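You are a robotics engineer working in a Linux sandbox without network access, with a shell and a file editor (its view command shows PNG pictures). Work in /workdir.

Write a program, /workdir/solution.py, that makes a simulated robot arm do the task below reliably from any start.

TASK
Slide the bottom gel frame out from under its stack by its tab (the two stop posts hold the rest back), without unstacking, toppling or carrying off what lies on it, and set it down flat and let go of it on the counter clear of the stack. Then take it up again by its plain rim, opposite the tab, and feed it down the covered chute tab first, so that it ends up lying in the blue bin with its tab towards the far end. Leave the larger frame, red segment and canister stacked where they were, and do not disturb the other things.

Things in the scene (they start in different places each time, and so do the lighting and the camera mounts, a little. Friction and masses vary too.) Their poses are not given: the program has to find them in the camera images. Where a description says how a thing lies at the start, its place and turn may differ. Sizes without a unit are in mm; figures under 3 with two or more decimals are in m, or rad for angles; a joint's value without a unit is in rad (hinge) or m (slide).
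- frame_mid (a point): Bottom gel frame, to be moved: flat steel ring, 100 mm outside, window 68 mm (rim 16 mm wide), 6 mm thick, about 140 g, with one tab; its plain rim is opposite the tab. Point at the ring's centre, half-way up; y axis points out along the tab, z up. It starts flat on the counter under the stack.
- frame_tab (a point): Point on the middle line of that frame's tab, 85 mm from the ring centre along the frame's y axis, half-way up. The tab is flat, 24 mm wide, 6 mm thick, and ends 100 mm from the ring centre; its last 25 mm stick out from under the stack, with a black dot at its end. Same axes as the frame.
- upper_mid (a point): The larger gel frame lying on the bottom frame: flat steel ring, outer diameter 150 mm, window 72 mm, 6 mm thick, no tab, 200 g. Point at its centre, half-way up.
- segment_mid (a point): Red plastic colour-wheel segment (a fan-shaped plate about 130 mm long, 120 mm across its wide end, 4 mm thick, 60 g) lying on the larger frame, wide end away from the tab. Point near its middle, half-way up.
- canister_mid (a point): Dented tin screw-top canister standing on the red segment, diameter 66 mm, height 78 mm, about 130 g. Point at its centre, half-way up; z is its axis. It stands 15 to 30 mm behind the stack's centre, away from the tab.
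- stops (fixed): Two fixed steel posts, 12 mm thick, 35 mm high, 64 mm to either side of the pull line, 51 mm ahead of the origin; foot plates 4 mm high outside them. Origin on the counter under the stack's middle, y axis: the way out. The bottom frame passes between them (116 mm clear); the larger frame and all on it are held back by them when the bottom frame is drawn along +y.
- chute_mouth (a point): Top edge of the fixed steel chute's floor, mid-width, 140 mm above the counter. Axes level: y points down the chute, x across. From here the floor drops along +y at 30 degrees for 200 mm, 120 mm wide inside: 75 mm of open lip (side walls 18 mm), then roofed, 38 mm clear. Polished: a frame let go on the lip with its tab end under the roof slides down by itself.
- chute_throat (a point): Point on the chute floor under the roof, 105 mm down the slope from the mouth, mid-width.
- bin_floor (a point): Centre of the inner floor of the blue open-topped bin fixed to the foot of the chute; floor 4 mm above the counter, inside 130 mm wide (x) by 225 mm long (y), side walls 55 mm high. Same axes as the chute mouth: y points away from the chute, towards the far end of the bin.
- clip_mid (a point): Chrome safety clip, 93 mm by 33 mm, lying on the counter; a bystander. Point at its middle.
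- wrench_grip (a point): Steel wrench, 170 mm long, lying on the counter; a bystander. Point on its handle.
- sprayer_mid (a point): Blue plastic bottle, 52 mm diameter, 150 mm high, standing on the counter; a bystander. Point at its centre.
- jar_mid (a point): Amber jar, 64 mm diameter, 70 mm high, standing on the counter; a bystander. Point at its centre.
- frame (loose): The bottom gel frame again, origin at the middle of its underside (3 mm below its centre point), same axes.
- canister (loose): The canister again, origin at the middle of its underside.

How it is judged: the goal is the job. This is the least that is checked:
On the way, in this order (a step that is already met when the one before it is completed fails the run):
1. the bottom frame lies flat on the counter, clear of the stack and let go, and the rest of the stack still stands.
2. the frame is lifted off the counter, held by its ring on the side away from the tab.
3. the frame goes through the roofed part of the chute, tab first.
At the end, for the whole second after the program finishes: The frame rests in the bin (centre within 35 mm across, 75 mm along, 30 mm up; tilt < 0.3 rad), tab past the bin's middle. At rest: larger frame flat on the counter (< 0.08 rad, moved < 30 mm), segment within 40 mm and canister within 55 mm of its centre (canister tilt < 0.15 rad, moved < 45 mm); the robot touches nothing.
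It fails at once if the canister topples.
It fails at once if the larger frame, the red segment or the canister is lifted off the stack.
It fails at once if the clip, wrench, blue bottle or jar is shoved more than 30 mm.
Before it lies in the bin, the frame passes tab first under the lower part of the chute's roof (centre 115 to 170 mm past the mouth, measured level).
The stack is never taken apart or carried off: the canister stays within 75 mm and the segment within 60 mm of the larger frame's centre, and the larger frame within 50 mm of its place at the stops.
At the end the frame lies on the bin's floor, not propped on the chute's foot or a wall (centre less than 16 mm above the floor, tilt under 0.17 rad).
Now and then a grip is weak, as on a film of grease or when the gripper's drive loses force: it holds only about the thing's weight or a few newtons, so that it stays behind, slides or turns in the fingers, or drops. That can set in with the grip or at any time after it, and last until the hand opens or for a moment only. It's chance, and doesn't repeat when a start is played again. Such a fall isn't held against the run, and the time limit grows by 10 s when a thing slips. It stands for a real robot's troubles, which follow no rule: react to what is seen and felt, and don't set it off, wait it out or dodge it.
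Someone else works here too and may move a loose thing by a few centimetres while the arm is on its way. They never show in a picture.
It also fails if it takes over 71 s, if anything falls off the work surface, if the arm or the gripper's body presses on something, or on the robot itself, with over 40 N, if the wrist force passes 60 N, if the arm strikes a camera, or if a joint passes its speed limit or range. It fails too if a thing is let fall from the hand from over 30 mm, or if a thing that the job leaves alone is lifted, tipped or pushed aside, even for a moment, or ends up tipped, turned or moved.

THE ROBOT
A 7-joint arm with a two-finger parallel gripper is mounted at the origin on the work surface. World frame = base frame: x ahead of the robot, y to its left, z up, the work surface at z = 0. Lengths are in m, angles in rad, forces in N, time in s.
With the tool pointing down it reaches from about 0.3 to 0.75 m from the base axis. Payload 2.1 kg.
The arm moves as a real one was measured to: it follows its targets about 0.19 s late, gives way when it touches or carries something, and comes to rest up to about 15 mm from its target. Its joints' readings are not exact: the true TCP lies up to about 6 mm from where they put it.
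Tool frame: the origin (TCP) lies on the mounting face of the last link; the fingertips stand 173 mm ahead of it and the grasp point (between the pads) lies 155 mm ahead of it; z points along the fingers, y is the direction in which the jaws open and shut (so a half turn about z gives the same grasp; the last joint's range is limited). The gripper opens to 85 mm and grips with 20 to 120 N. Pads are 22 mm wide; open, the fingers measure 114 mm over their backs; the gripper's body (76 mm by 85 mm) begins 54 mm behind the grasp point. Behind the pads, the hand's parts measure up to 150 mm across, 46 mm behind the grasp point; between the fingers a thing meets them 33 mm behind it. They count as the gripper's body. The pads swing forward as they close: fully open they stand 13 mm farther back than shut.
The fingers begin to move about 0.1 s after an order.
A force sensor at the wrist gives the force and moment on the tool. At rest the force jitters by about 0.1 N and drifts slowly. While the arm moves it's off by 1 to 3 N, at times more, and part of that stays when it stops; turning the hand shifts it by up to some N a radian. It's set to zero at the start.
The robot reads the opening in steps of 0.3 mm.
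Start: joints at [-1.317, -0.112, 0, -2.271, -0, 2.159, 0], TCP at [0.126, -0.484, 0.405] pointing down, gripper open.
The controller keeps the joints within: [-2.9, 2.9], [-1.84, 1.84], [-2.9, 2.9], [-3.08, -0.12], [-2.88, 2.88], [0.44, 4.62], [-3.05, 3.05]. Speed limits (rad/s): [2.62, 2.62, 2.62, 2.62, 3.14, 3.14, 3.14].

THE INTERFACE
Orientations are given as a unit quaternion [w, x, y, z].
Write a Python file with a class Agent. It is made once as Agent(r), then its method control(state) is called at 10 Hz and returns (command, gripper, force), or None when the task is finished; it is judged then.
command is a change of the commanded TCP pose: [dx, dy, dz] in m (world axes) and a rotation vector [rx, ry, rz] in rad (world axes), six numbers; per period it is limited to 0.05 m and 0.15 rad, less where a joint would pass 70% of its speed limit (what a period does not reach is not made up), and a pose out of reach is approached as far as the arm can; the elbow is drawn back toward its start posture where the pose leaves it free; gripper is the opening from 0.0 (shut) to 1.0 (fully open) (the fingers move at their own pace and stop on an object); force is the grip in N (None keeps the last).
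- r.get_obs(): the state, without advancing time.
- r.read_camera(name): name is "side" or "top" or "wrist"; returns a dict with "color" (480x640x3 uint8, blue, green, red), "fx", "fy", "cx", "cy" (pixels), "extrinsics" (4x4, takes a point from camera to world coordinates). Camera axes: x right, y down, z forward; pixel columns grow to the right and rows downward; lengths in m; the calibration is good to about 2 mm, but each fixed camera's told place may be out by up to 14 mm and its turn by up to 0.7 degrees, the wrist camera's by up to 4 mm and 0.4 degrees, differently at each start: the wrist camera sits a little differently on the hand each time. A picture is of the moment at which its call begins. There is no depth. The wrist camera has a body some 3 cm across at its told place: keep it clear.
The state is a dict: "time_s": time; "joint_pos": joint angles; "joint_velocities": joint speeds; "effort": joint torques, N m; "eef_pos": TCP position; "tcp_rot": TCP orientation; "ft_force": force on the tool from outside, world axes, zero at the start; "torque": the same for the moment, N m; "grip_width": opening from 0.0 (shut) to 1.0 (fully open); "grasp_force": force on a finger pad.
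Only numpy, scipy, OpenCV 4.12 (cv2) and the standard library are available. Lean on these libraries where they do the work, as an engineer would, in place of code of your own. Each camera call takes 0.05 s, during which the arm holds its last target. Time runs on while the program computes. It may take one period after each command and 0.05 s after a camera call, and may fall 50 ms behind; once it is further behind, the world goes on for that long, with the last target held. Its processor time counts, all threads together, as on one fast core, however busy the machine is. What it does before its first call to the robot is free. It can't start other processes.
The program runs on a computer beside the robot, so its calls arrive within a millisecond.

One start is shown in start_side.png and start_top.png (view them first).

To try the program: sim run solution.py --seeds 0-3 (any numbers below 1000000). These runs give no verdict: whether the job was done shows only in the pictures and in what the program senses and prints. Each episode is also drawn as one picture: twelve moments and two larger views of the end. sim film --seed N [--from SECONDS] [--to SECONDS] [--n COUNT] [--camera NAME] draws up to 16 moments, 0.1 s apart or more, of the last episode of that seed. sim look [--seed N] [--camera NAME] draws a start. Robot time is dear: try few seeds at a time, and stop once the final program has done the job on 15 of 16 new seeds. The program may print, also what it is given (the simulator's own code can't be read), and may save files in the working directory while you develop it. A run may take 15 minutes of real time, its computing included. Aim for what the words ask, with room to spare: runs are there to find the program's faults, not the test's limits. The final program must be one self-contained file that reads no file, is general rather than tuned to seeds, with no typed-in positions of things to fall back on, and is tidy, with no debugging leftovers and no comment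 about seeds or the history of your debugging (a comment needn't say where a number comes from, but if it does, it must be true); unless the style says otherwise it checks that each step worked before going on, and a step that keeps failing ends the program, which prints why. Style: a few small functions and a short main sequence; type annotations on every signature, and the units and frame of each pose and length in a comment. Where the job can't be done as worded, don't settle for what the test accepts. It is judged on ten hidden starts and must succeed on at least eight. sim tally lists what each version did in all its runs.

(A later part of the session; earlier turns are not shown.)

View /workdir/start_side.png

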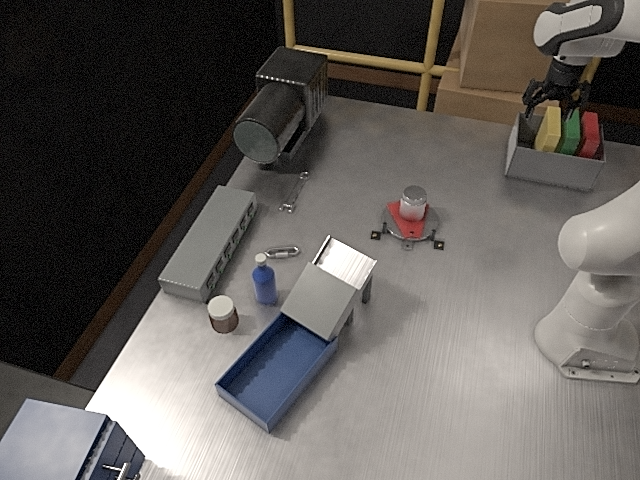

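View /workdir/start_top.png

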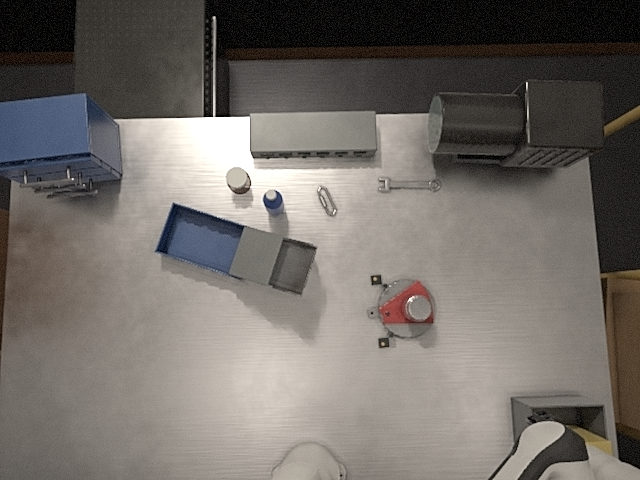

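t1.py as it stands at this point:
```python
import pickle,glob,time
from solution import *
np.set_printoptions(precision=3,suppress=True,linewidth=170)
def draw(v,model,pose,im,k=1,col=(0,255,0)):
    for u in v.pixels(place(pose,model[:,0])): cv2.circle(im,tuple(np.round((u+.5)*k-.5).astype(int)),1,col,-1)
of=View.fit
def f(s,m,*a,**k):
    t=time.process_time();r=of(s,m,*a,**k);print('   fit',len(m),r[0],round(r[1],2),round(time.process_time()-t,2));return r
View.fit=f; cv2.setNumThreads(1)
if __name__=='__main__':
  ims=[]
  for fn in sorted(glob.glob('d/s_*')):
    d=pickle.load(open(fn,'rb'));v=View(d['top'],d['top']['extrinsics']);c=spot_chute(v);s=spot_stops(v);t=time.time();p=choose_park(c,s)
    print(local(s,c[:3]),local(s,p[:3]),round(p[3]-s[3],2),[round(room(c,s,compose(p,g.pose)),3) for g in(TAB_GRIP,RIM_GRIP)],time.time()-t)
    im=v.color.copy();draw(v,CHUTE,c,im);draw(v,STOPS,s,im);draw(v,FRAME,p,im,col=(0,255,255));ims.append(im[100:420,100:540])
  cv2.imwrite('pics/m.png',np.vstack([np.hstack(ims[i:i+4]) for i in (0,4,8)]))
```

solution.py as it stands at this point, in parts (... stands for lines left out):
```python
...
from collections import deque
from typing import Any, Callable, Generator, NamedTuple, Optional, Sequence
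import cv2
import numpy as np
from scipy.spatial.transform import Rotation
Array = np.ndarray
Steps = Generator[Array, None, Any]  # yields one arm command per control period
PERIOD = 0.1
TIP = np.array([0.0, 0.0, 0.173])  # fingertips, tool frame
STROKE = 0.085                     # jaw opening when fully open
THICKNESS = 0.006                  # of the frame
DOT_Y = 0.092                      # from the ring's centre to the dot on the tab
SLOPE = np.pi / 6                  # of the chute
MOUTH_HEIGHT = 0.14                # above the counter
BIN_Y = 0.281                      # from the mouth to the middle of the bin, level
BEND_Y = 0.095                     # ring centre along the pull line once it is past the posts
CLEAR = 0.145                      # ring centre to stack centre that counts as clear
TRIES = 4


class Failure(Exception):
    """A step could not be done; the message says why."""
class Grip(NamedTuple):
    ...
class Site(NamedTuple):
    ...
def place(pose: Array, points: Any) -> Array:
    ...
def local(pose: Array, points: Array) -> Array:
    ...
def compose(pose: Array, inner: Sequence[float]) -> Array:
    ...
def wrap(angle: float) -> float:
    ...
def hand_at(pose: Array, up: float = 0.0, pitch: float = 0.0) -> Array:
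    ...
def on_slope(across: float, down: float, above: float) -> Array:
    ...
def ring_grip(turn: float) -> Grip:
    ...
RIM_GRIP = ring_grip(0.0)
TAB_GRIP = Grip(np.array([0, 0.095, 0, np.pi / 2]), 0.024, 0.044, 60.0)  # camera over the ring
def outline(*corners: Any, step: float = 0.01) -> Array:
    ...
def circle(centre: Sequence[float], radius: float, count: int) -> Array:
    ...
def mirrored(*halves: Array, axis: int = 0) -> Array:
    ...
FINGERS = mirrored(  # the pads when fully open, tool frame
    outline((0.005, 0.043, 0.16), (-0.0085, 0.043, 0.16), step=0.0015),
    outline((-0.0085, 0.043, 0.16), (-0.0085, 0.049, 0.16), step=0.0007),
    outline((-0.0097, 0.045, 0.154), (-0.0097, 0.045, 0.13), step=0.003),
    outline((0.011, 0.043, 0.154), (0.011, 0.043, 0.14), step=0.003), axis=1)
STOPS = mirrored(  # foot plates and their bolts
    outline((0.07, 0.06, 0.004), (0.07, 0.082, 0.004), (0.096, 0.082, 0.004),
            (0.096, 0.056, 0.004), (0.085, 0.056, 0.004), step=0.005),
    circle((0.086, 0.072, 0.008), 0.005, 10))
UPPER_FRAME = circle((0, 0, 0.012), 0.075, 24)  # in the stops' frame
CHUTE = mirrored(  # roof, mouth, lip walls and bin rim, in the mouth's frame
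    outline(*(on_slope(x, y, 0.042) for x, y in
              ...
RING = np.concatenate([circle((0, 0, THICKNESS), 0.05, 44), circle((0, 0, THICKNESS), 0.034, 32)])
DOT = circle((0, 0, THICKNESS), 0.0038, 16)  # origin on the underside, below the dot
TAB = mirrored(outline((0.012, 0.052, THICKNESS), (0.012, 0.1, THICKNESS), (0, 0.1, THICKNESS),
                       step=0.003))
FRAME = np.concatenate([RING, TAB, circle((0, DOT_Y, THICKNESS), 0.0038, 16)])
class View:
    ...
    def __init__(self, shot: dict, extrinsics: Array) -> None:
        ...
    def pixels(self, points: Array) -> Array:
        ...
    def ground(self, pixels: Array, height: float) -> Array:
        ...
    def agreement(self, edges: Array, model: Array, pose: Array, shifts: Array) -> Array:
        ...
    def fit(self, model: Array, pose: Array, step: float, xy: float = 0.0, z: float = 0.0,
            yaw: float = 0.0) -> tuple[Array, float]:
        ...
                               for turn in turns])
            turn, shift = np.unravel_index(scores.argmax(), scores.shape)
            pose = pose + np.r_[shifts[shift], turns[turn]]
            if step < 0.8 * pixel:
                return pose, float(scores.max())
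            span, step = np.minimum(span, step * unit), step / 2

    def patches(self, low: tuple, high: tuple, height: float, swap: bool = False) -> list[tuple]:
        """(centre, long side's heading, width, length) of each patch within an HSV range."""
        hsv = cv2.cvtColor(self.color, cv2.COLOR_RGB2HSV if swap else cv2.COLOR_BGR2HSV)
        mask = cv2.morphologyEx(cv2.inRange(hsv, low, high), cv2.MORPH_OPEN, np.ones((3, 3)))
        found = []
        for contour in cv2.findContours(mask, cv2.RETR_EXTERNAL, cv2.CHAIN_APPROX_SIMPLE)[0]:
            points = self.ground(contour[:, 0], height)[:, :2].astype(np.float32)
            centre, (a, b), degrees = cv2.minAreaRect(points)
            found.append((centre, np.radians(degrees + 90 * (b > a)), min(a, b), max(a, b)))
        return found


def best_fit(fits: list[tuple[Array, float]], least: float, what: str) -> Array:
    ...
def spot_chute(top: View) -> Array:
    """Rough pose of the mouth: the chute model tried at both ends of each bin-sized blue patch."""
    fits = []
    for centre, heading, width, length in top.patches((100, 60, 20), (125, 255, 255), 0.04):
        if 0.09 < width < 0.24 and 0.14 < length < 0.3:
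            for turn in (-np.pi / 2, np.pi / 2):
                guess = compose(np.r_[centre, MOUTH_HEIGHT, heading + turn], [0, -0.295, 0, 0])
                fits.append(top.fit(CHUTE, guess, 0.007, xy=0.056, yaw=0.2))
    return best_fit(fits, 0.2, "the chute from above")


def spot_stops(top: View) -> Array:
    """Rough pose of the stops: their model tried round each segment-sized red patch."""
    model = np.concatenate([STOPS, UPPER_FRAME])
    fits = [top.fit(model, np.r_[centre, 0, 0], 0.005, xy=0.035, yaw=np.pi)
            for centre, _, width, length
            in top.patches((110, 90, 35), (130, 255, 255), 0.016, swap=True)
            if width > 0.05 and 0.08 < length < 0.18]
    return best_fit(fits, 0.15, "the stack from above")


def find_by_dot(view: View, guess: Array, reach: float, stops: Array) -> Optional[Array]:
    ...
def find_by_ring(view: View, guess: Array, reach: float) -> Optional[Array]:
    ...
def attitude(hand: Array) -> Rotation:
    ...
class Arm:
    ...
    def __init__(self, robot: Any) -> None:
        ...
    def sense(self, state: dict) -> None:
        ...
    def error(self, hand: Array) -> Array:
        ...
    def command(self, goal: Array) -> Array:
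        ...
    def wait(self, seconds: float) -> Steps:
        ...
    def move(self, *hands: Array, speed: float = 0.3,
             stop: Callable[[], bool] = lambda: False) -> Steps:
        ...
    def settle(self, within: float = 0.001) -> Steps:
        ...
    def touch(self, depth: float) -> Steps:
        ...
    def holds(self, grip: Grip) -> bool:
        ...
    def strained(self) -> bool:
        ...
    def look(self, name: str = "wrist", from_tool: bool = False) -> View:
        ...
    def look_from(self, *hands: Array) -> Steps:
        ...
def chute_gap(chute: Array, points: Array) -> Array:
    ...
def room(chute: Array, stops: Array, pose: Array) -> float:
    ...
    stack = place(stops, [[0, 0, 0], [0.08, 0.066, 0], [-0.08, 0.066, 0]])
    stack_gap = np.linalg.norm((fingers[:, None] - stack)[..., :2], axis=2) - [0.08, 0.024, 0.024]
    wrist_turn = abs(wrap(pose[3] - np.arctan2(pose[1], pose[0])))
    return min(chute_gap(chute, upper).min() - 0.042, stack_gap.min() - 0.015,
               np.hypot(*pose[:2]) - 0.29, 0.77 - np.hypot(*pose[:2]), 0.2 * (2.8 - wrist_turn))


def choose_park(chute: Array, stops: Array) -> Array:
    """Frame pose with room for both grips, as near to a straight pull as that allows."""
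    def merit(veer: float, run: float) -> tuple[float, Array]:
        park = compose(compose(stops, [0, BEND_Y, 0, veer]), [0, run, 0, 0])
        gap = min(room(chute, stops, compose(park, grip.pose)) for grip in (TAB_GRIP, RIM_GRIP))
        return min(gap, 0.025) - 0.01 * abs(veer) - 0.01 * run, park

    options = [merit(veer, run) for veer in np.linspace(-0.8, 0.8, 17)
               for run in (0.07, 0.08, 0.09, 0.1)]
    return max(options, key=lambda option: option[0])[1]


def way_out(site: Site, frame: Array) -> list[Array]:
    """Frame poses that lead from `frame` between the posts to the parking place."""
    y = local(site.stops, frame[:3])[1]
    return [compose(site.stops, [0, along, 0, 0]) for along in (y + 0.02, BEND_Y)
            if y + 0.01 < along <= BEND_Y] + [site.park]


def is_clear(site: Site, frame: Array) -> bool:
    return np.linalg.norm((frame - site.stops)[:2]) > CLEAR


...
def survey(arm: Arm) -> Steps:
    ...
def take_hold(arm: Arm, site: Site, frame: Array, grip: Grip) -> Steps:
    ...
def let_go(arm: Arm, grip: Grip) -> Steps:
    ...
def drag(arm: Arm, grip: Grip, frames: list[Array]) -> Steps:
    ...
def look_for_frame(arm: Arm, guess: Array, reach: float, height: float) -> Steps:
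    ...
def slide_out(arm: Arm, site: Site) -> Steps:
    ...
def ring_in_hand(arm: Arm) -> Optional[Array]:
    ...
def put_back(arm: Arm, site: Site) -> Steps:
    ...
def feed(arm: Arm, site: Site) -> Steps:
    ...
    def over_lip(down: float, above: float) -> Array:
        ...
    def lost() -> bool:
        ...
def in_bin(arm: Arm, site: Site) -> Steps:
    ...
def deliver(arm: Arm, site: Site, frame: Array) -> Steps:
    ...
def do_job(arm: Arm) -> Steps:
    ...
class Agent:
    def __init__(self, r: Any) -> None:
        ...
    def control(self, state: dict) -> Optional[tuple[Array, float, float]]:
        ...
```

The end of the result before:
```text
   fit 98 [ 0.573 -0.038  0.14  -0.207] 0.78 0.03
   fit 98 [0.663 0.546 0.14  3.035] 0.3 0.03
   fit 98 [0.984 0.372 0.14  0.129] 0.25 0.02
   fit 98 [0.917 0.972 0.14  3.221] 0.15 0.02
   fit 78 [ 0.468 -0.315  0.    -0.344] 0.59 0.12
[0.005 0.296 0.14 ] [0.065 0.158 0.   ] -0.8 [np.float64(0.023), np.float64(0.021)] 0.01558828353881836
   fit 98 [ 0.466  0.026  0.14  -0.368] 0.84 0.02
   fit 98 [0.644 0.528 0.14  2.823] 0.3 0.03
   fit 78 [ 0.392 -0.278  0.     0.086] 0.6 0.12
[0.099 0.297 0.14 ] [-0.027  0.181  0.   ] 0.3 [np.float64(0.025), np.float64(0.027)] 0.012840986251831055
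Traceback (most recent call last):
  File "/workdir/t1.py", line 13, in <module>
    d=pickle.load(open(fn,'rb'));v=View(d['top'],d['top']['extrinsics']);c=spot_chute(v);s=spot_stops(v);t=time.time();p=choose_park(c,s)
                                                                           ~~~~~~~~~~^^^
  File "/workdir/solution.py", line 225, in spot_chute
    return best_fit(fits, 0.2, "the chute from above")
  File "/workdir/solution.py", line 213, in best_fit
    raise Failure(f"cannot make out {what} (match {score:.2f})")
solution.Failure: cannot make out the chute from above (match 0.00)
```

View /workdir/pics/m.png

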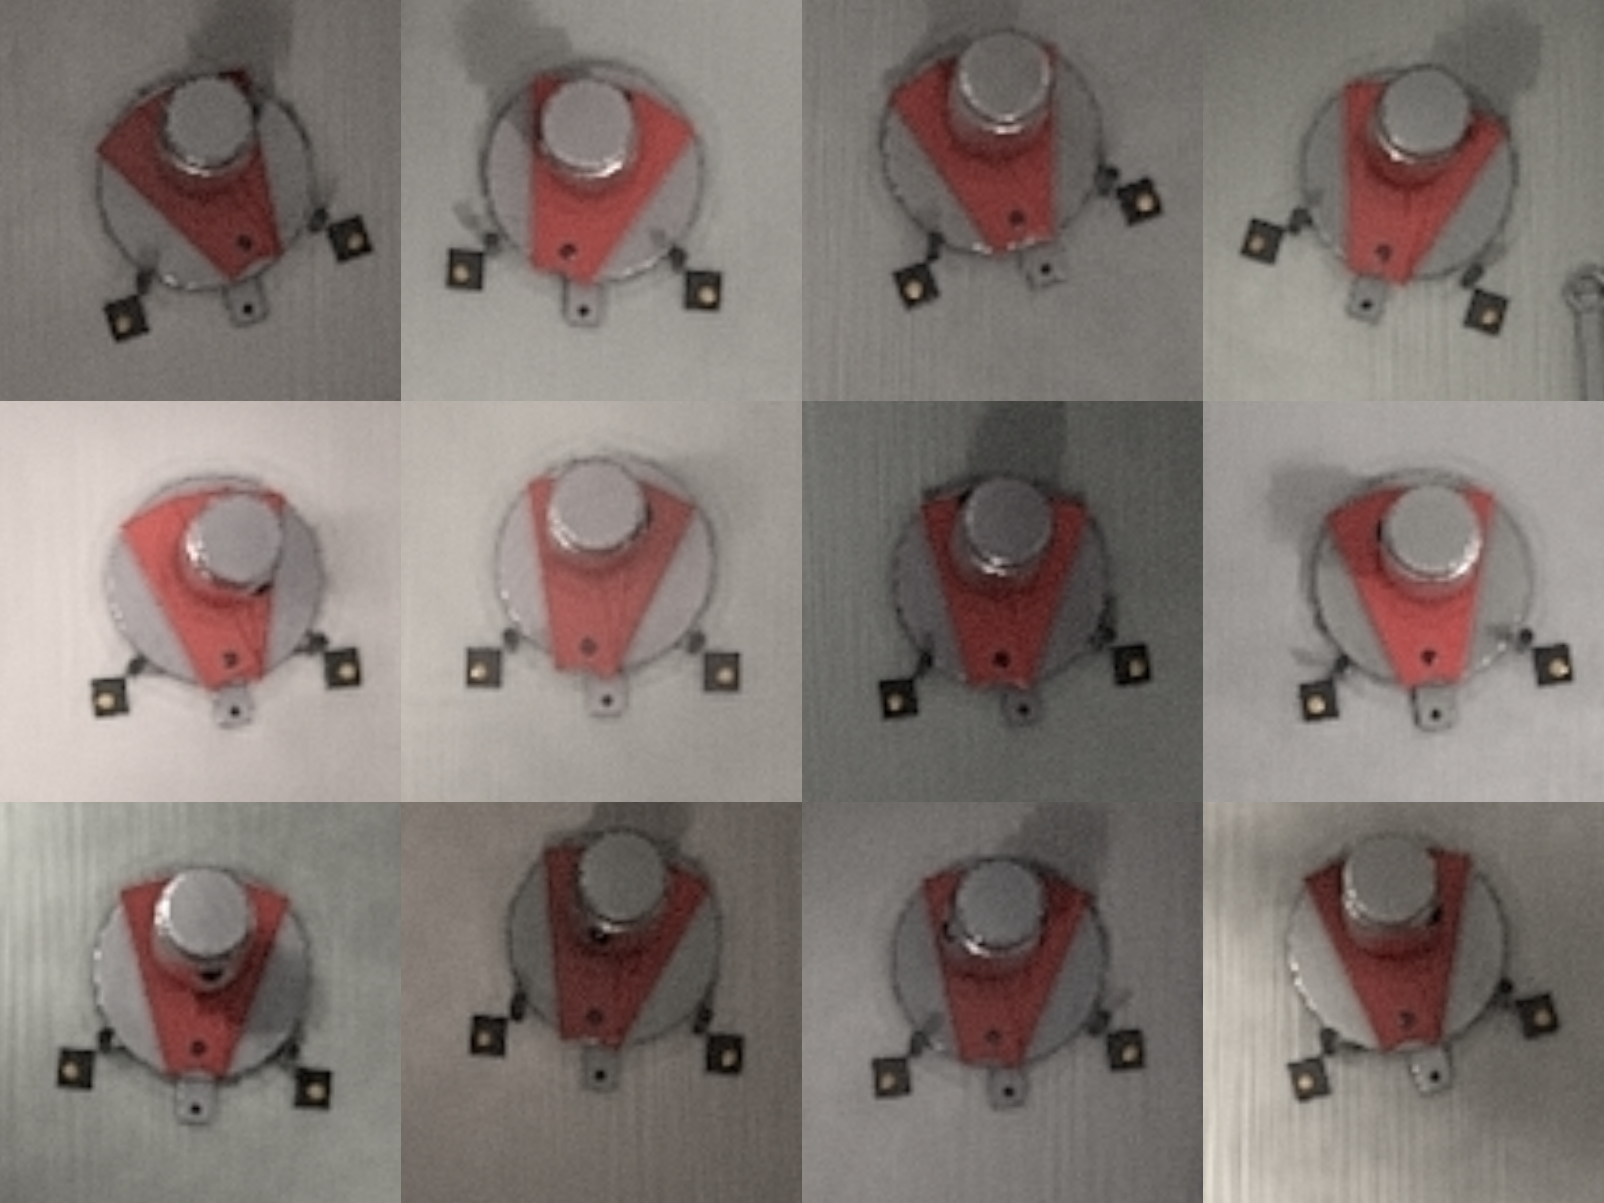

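```bash
cd /workdir; python3 - <<'E'
s=open('solution.py').read()
s=s.replace('''        hsv = cv2.cvtColor(self.color, cv2.COLOR_RGB2HSV if swap else cv2.COLOR_BGR2HSV)
        mask = cv2.morphologyEx(cv2.inRange(hsv, low, high), cv2.MORPH_OPEN, np.ones((3, 3)))
        found = []
        for contour in cv2.findContours(mask, cv2.RETR_EXTERNAL, cv2.CHAIN_APPROX_SIMPLE)[0]:
            points = self.ground(contour[:, 0], height)[:, :2].astype(np.float32)
            centre, (a, b), degrees = cv2.minAreaRect(points)
            found.append((centre, np.radians(degrees + 90 * (b > a)), min(a, b), max(a, b)))
        return found
''','''        smooth = cv2.GaussianBlur(self.color, (0, 0), 1.2).astype(np.float32) + 5
        lead = smooth[..., channel] / np.delete(smooth, channel, axis=2).max(axis=2)
        found = []
        for ratio in ratios:
            mask = (lead > ratio).astype(np.uint8)
            for contour in cv2.findContours(mask, cv2.RETR_EXTERNAL, cv2.CHAIN_APPROX_SIMPLE)[0]:
                points = self.ground(contour[:, 0], height)[:, :2].astype(np.float32)
                centre, (a, b), degrees = cv2.minAreaRect(points)
                found.append((centre, np.radians(degrees + 90 * (b > a)), min(a, b), max(a, b)))
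        return found
''').replace('''    def patches(self, low: tuple, high: tuple, height: float, swap: bool = False) -> list[tuple]:
        """(centre, long side's heading, width, length) of each patch within an HSV range."""
''','''    def patches(self, channel: int, ratios: Sequence[float], height: float) -> list[tuple]:
        """Patches where a colour channel leads the others by one of `ratios`, taken to lie at
        z = `height`: (world xy of the centre, heading of the long side, width, length)."""
''').replace("top.patches((100, 60, 20), (125, 255, 255), 0.04)","top.patches(0, (1.12, 1.2, 1.3), 0.04)").replace('''            for centre, _, width, length
            in top.patches((110, 90, 35), (130, 255, 255), 0.016, swap=True)
''','''            for centre, _, width, length in top.patches(2, (1.3, 1.5), 0.016)
''').replace("        return min(gap, 0.025) - 0.01 * abs(veer) - 0.01 * run, park","        outward = max(0.0, np.hypot(*park[:2]) - np.hypot(*place(stops, [0, BEND_Y + run, 0])[:2]))\n        return min(gap, 0.025) - 0.01 * abs(veer) - 0.01 * run - 0.2 * outward, park")
open('solution.py','w').write(s)
E
rm pics/m.png; OPENBLAS_NUM_THREADS=1 python3 t1.py | awk '!/fit/ || $(NF-1)>0.36'
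```

View /workdir/pics/m.png

```text
   fit 98 [ 0.572 -0.038  0.14  -0.211] 0.78 0.03
   fit 98 [ 0.571 -0.038  0.14  -0.214] 0.78 0.03
   fit 98 [ 0.572 -0.037  0.14  -0.207] 0.78 0.03
   fit 78 [ 0.468 -0.315  0.    -0.344] 0.59 0.14
   fit 78 [ 0.468 -0.315  0.    -0.344] 0.59 0.14
[0.005 0.297 0.14 ] [-0.072  0.165  0.   ] 0.8 [np.float64(0.018), np.float64(0.029)] 0.01761007308959961
   fit 98 [ 0.466  0.026  0.14  -0.368] 0.84 0.03
   fit 98 [ 0.465  0.025  0.14  -0.369] 0.84 0.03
   fit 78 [ 0.392 -0.279  0.     0.086] 0.6 0.14
   fit 78 [ 0.392 -0.279  0.     0.086] 0.6 0.13
[0.099 0.298 0.14 ] [-0.027  0.181  0.   ] 0.3 [np.float64(0.025), np.float64(0.027)] 0.017843961715698242
   fit 98 [ 0.492  0.021  0.14  -0.15 ] 0.84 0.03
   fit 98 [ 0.492  0.021  0.14  -0.155] 0.85 0.02
   fit 78 [ 0.518 -0.412  0.    -0.356] 0.59 0.13
   fit 78 [ 0.517 -0.412  0.    -0.356] 0.59 0.13
[-0.174  0.397  0.14 ] [0.    0.185 0.   ] 0.0 [np.float64(0.106), np.float64(0.028)] 0.01661515235900879
   fit 98 [ 0.599  0.019  0.14  -0.061] 0.79 0.03
   fit 98 [ 0.6    0.02   0.14  -0.043] 0.79 0.02
   fit 98 [ 0.599  0.019  0.14  -0.064] 0.79 0.02
   fit 78 [ 0.57  -0.357  0.     0.295] 0.6 0.13
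   fit 78 [ 0.57  -0.358  0.     0.295] 0.6 0.13
[0.138 0.353 0.14 ] [-0.     0.185  0.   ] 0.0 [np.float64(0.059), np.float64(0.028)] 0.018627405166625977
   fit 98 [ 0.496  0.08   0.14  -0.443] 0.81 0.03
   fit 98 [ 0.494  0.079  0.14  -0.451] 0.81 0.03
   fit 78 [ 0.552 -0.25   0.    -0.123] 0.65 0.13
   fit 78 [ 0.551 -0.251  0.    -0.123] 0.64 0.13
[-0.096  0.321  0.14 ] [-0.072  0.165  0.   ] 0.8 [np.float64(0.024), np.float64(0.029)] 0.015822172164916992
   fit 98 [ 0.513  0.042  0.14  -0.263] 0.81 0.02
   fit 98 [ 0.513  0.041  0.14  -0.268] 0.81 0.02
   fit 78 [ 0.459 -0.283  0.     0.012] 0.6 0.14
   fit 78 [ 0.458 -0.283  0.     0.012] 0.6 0.13
[0.058 0.324 0.14 ] [-0.035  0.178  0.   ] 0.4 [np.float64(0.027), np.float64(0.026)] 0.016641855239868164
   fit 98 [ 0.405  0.18   0.14  -0.479] 0.78 0.02
   fit 98 [ 0.405  0.18   0.14  -0.479] 0.79 0.03
   fit 98 [ 0.406  0.18   0.14  -0.472] 0.79 0.03
   fit 78 [ 0.54  -0.302  0.    -0.147] 0.55 0.13
   fit 78 [ 0.54  -0.303  0.    -0.147] 0.54 0.13
[-0.204  0.457  0.14 ] [-0.     0.185  0.   ] 0.0 [np.float64(0.143), np.float64(0.028)] 0.016771554946899414
   fit 98 [ 0.403  0.142  0.14  -0.484] 0.77 0.02
   fit 98 [ 0.403  0.143  0.14  -0.479] 0.77 0.02
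   fit 98 [ 0.403  0.143  0.14  -0.483] 0.77 0.02
   fit 78 [ 0.434 -0.291  0.    -0.147] 0.59 0.13
   fit 78 [ 0.434 -0.292  0.    -0.147] 0.58 0.14
[-0.095  0.425  0.14 ] [0.    0.185 0.   ] 0.0 [np.float64(0.078), np.float64(0.028)] 0.01723194122314453
   fit 98 [ 0.494  0.096  0.14  -0.384] 0.83 0.03
   fit 98 [ 0.493  0.096  0.14  -0.369] 0.83 0.02
   fit 98 [ 0.494  0.096  0.14  -0.381] 0.83 0.03
   fit 78 [ 0.494 -0.355  0.     0.086] 0.62 0.14
   fit 78 [ 0.494 -0.355  0.     0.086] 0.62 0.13
[0.038 0.449 0.14 ] [0.    0.185 0.   ] 0.0 [np.float64(0.109), np.float64(0.028)] 0.01616525650024414
   fit 98 [ 0.533  0.057  0.14  -0.059] 0.78 0.02
   fit 98 [ 0.532  0.057  0.14  -0.061] 0.78 0.02
   fit 98 [ 0.532  0.056  0.14  -0.06 ] 0.78 0.02
   fit 78 [ 0.517 -0.419  0.     0.073] 0.62 0.14
   fit 78 [ 0.517 -0.418  0.     0.073] 0.62 0.14
[0.05  0.472 0.14 ] [-0.     0.185  0.   ] 0.0 [np.float64(0.148), np.float64(0.028)] 0.016303062438964844
   fit 98 [ 0.563  0.101  0.14  -0.071] 0.74 0.03
   fit 98 [ 0.563  0.101  0.14  -0.068] 0.74 0.02
   fit 98 [ 0.563  0.101  0.14  -0.067] 0.74 0.03
   fit 78 [ 0.57  -0.381  0.    -0.11 ] 0.64 0.13
   fit 78 [ 0.57  -0.381  0.    -0.11 ] 0.64 0.13
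[-0.06   0.479  0.14 ] [0.    0.185 0.   ] 0.0 [np.float64(0.156), np.float64(0.028)] 0.016759634017944336
   fit 98 [ 0.433  0.153  0.14  -0.276] 0.76 0.02
   fit 98 [ 0.433  0.154  0.14  -0.278] 0.76 0.02
   fit 98 [ 0.433  0.154  0.14  -0.284] 0.77 0.02
   fit 78 [ 0.359 -0.413  0.    -0.27 ] 0.58 0.13
   fit 78 [ 0.359 -0.412  0.    -0.27 ] 0.58 0.12
[-0.081  0.566  0.14 ] [0.    0.185 0.   ] 0.0 [np.float64(0.167), np.float64(0.028)] 0.016385555267333984
```

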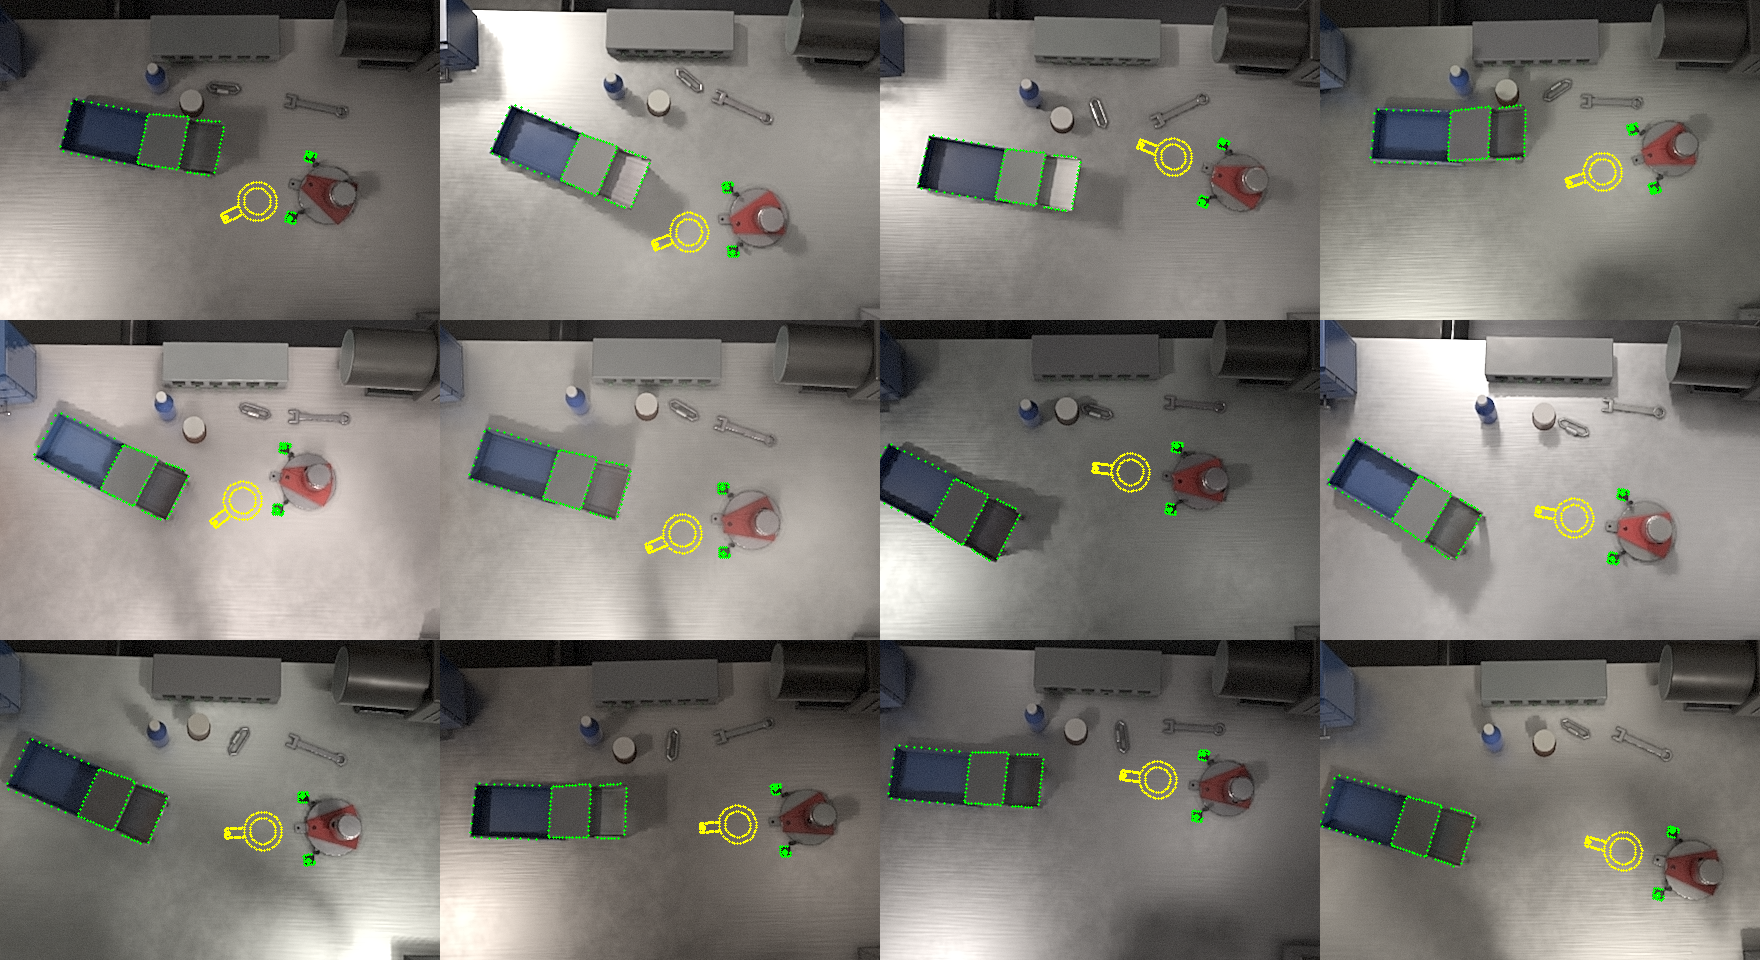

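```bash
cd /workdir; python3 - <<'E'
s=open('solution.py').read()
a=s.index('def choose_park');b=s.index('def way_out')
s=s[:a]+'''def choose_park(chute: Array, stops: Array) -> Array:
    """Frame pose with room for both grips, veering from the pull line to get it and to stay on
    the robot's side of the counter."""
    bend = compose(compose(stops, [0, BEND_Y, 0, 0]), TAB_GRIP.pose)

    def merit(veer: float, run: float) -> tuple[float, Array]:
        park = compose(compose(stops, [0, BEND_Y, 0, veer]), [0, run, 0, 0])
        tab, rim = compose(park, TAB_GRIP.pose), compose(park, RIM_GRIP.pose)
        gap = min(room(chute, stops, pose) for pose in (tab, rim, (bend + tab) / 2))
        stretch = max(0.0, np.hypot(*tab[:2]) - 0.52)
        return min(gap, 0.025) - 0.01 * abs(veer) - 0.01 * run - 0.1 * stretch, park

    options = [merit(veer, run) for veer in np.linspace(-1.0, 1.0, 21)
               for run in (0.06, 0.07, 0.08, 0.09, 0.1)]
    return max(options, key=lambda option: option[0])[1]


'''+s[b:]
s=s.replace("BEND_Y = 0.095 ","BEND_Y = 0.105 ")
open('solution.py','w').write(s)
E
OPENBLAS_NUM_THREADS=1 python3 t1.py | grep -v fit
cat > hooks.py <<'E'

# ---- development hooks
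import pickle as _p, time as _t
np.set_printoptions(precision=4,suppress=True,linewidth=170)
_L={'log':[],'fits':[]}
_of=View.fit
_names={id(v):k for k,v in list(globals().items()) if isinstance(v,np.ndarray)}
def _f(s,m,*a,**k):
    r=_of(s,m,*a,**k); t=_L['log'][-1][0]['time_s'] if _L['log'] else 0
    if s.origin[2]<.9 or t>1:
        print(f"  {t:5.1f} fit {_names.get(id(m),len(m))}",r[0],round(r[1],2),'d',((r[0]-a[0])*1e3).round(1))
    _L['fits'].append((t,s.color,s.pixels(place(r[0],m[:,0])),r,(s.focal,s.centre,s.axes,s.origin),a[0],_names.get(id(m),len(m))))
    return r
View.fit=_f
_oc=Agent.control
def _c(s,st):
    _L['log'].append((st,s.arm.goal.copy(),s.arm.trim.copy(),s.arm.opening))
    try: r=_oc(s,st)
    except Exception:
        import traceback; print(traceback.format_exc()); r=None
    if r is None:
        _L['end']={n:s.arm.robot.read_camera(n)['color'] for n in('top','side','wrist')}
        k=round(float(_L['fits'][0][3][0][0])*1e4); print('record',k)
        _p.dump(_L,open(f'/workdir/d/r_{k}.pkl','wb'))
    return r
Agent.control=_c
_ot=Arm.touch
def _tt(s,d):
    r=yield from _ot(s,d); print(f"  {s.state['time_s']:5.1f} touch",r,s.tip); return r
Arm.touch=_tt
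E
cat > show.py <<'E'
import pickle,sys,cv2,numpy as np
from scipy.spatial.transform import Rotation as Rot
np.set_printoptions(precision=1,suppress=True,linewidth=170,sign=' ',floatmode='fixed')
L=pickle.load(open(f'd/r_{sys.argv[1]}.pkl','rb'))
if len(sys.argv)>2:
    for st,g,tr,o in L['log']:
        if float(sys.argv[2])<=st['time_s']<=float(sys.argv[3]):
            R=Rot.from_quat(st['tcp_rot'],scalar_first=True);tip=st['eef_pos']+R.apply([0,0,.173]);G=Rot.from_euler('ZX',[g[3],np.pi-g[4]])
            print(f"{st['time_s']:5.1f}",g[:3]*1e3,'e',(tip-g[:3])*1e3,np.degrees((R*G.inv()).as_rotvec()),'tr',tr[:3]*1e3,'F',st['ft_force'],f"w{st['grip_width']*85:.1f} g{st['grasp_force']:.0f}",R.inv().apply(st['torque'])*100)
else:
    ims={}
    for t,c,uv,r,*_ in L['fits']:
        if t<.5: continue
        im=ims.setdefault(id(c),c.copy()); cv2.putText(im,f'{t:.1f}',(5,20),0,.7,(0,255,255),2)
        for u in uv: cv2.circle(im,tuple(np.round(u).astype(int)),1,(0,255,0),-1)
    ims=list(ims.values())+[L['end']['top'],L['end']['side']]; ims+=[ims[0]*0]*(-len(ims)%4)
    cv2.imwrite('pics/m.png',cv2.resize(np.vstack([np.hstack(ims[i:i+4]) for i in range(0,len(ims),4)]),None,fx=.78,fy=.78,interpolation=cv2.INTER_AREA))
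E
cat solution.py hooks.py > dev.py; sim run dev.py --seeds 0-0
```

```text
[0.005 0.297 0.14 ] [-0.076  0.154  0.   ] 1.0 [np.float64(0.047), np.float64(0.027)] 0.02446293830871582
[0.099 0.298 0.14 ] [-0.024  0.181  0.   ] 0.3 [np.float64(0.028), np.float64(0.027)] 0.02611255645751953
[-0.174  0.397  0.14 ] [-0.056  0.188  0.   ] 0.6 [np.float64(0.084), np.float64(0.043)] 0.025842905044555664
[0.138 0.353 0.14 ] [-0.     0.185  0.   ] 0.0 [np.float64(0.059), np.float64(0.028)] 0.02584385871887207
[-0.096  0.321  0.14 ] [-0.07   0.161  0.   ] 0.9 [np.float64(0.034), np.float64(0.029)] 0.027933359146118164
[0.058 0.324 0.14 ] [-0.031  0.179  0.   ] 0.4 [np.float64(0.025), np.float64(0.027)] 0.030222177505493164
[-0.204  0.457  0.14 ] [-0.03   0.201  0.   ] 0.3 [np.float64(0.118), np.float64(0.047)] 0.031908512115478516
[-0.095  0.425  0.14 ] [-0.     0.185  0.   ] 0.0 [np.float64(0.078), np.float64(0.028)] 0.037055015563964844
[0.038 0.449 0.14 ] [0.    0.185 0.   ] 0.0 [np.float64(0.109), np.float64(0.028)] 0.0271456241607666
[0.05  0.472 0.14 ] [0.    0.185 0.   ] 0.0 [np.float64(0.148), np.float64(0.028)] 0.029180288314819336
[-0.06   0.479  0.14 ] [-0.048  0.193  0.   ] 0.5 [np.float64(0.13), np.float64(0.045)] 0.032141923904418945
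[-0.081  0.566  0.14 ] [0.    0.185 0.   ] 0.0 [np.float64(0.167), np.float64(0.028)] 0.030756235122680664
seed 0: ran (53.11 s, 0.71 s of it while the program computed)
  peaks (forces smoothed over 0.04 s; joint_speed as a share of its limit): {'wrist_N': 9.63, 'joint_speed': 0.57}
  printed:
        3.0 fit FINGERS [ 0.0014 -0.0009 -0.0009  0.    ] 0.87 d [ 1.4 -0.9 -0.9  0. ]
        3.4 fit CHUTE [ 0.57   -0.0473  0.14   -0.196 ] 0.73 d [ -2.5 -10.    0.   11.2]
        5.8 fit STOPS [ 0.4697 -0.3242  0.     -0.3062] 0.89 d [ 1.9 -9.4  0.  37.4]
        5.8 fit STOPS [ 0.4697 -0.3242  0.0008 -0.3062] 0.89 d [0.  0.  0.8 0. ]
        6.2 fit DOT [ 0.496  -0.2362  0.0008 -0.3062] 0.95 d [-1.5  0.3  0.   0. ]
        6.2 fit 22 [ 0.496  -0.2362  0.0008 -0.3062] 0.43 d [0. 0. 0. 0.]
        7.1 fit DOT [ 0.4957 -0.2344  0.0008 -0.3062] 0.95 d [-0.3  1.8  0.   0. ]
        7.1 fit 23 [ 0.4957 -0.2344  0.0008 -0.3254] 0.46 d [  0.    0.    0.  -19.2]
        9.8 touch True [ 0.4953 -0.2305 -0.0003]
       19.9 fit RING [ 0.4407 -0.1651  0.0008  0.6938] 0.68 d [ 3. -6.  0.  0.]
       19.9 fit 56 [ 0.4407 -0.1651  0.0008  0.7115] 0.58 d [ 0.   0.   0.  17.7]
       19.9 fit FRAME [ 0.4397 -0.1631  0.0008  0.7197] 0.67 d [-1.   2.   0.   8.2]
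       21.6 fit RING [ 0.4375 -0.1616  0.0008  0.7197] 0.51 d [-2.2  1.5  0.   0. ]
       24.3 touch True [ 0.4653 -0.1924  0.0002]
       27.2 fit RING [ 0.4468 -0.1709  0.0008  0.6938] 0.68 d [  3. -16.   0.   0.]
       27.2 fit 56 [ 0.4468 -0.1709  0.0008  0.6938] 0.58 d [0. 0. 0. 0.]
       27.2 fit FRAME [ 0.4468 -0.1679  0.0008  0.7123] 0.68 d [ 0.   3.   0.  18.4]
       29.2 fit RING [ 0.4426 -0.1679  0.0008  0.7123] 0.48 d [-4.2  0.   0.   0. ]
       31.8 touch True [ 0.4703 -0.2003  0.0003]
       35.3 fit RING [ 0.4498 -0.1739  0.0008  0.6938] 0.68 d [  6. -19.   0.   0.]
       35.3 fit 56 [ 0.4498 -0.1739  0.0008  0.7174] 0.47 d [ 0.   0.   0.  23.6]
       35.3 fit FRAME [ 0.4518 -0.1749  0.0008  0.7225] 0.68 d [ 2.  -1.   0.   5.1]
       37.2 fit RING [ 0.4496 -0.1731  0.0008  0.7225] 0.53 d [-2.3  1.8  0.   0. ]
       39.9 touch True [ 0.4725 -0.2027  0.0004]
       43.4 fit RING [ 0.4543 -0.1779  0.0008  0.6938] 0.67 d [ 10.5 -23.    0.    0. ]
       43.4 fit 56 [ 0.4543 -0.1779  0.0008  0.7174] 0.5 d [ 0.   0.   0.  23.6]
       43.4 fit FRAME [ 0.4563 -0.1784  0.0008  0.7308] 0.68 d [ 2.  -0.5  0.  13.3]
       45.3 fit RING [ 0.4531 -0.1786  0.0008  0.7308] 0.49 d [-3.2 -0.3  0.   0. ]
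       48.1 touch True [ 0.4766 -0.2078  0.0003]
       51.5 fit RING [ 0.4643 -0.1869  0.0008  0.6938] 0.67 d [ 20.5 -32.    0.    0. ]
       51.5 fit 56 [ 0.4643 -0.1869  0.0008  0.7351] 0.6 d [ 0.   0.   0.  41.3]
       51.5 fit FRAME [ 0.4638 -0.1849  0.0008  0.7485] 0.71 d [-0.5  2.   0.  13.3]
    stopped: could not get the frame into the bin
    record 5715
seed 0 drawn, picture: /workdir/pics/film_18_0.png
1 run
```

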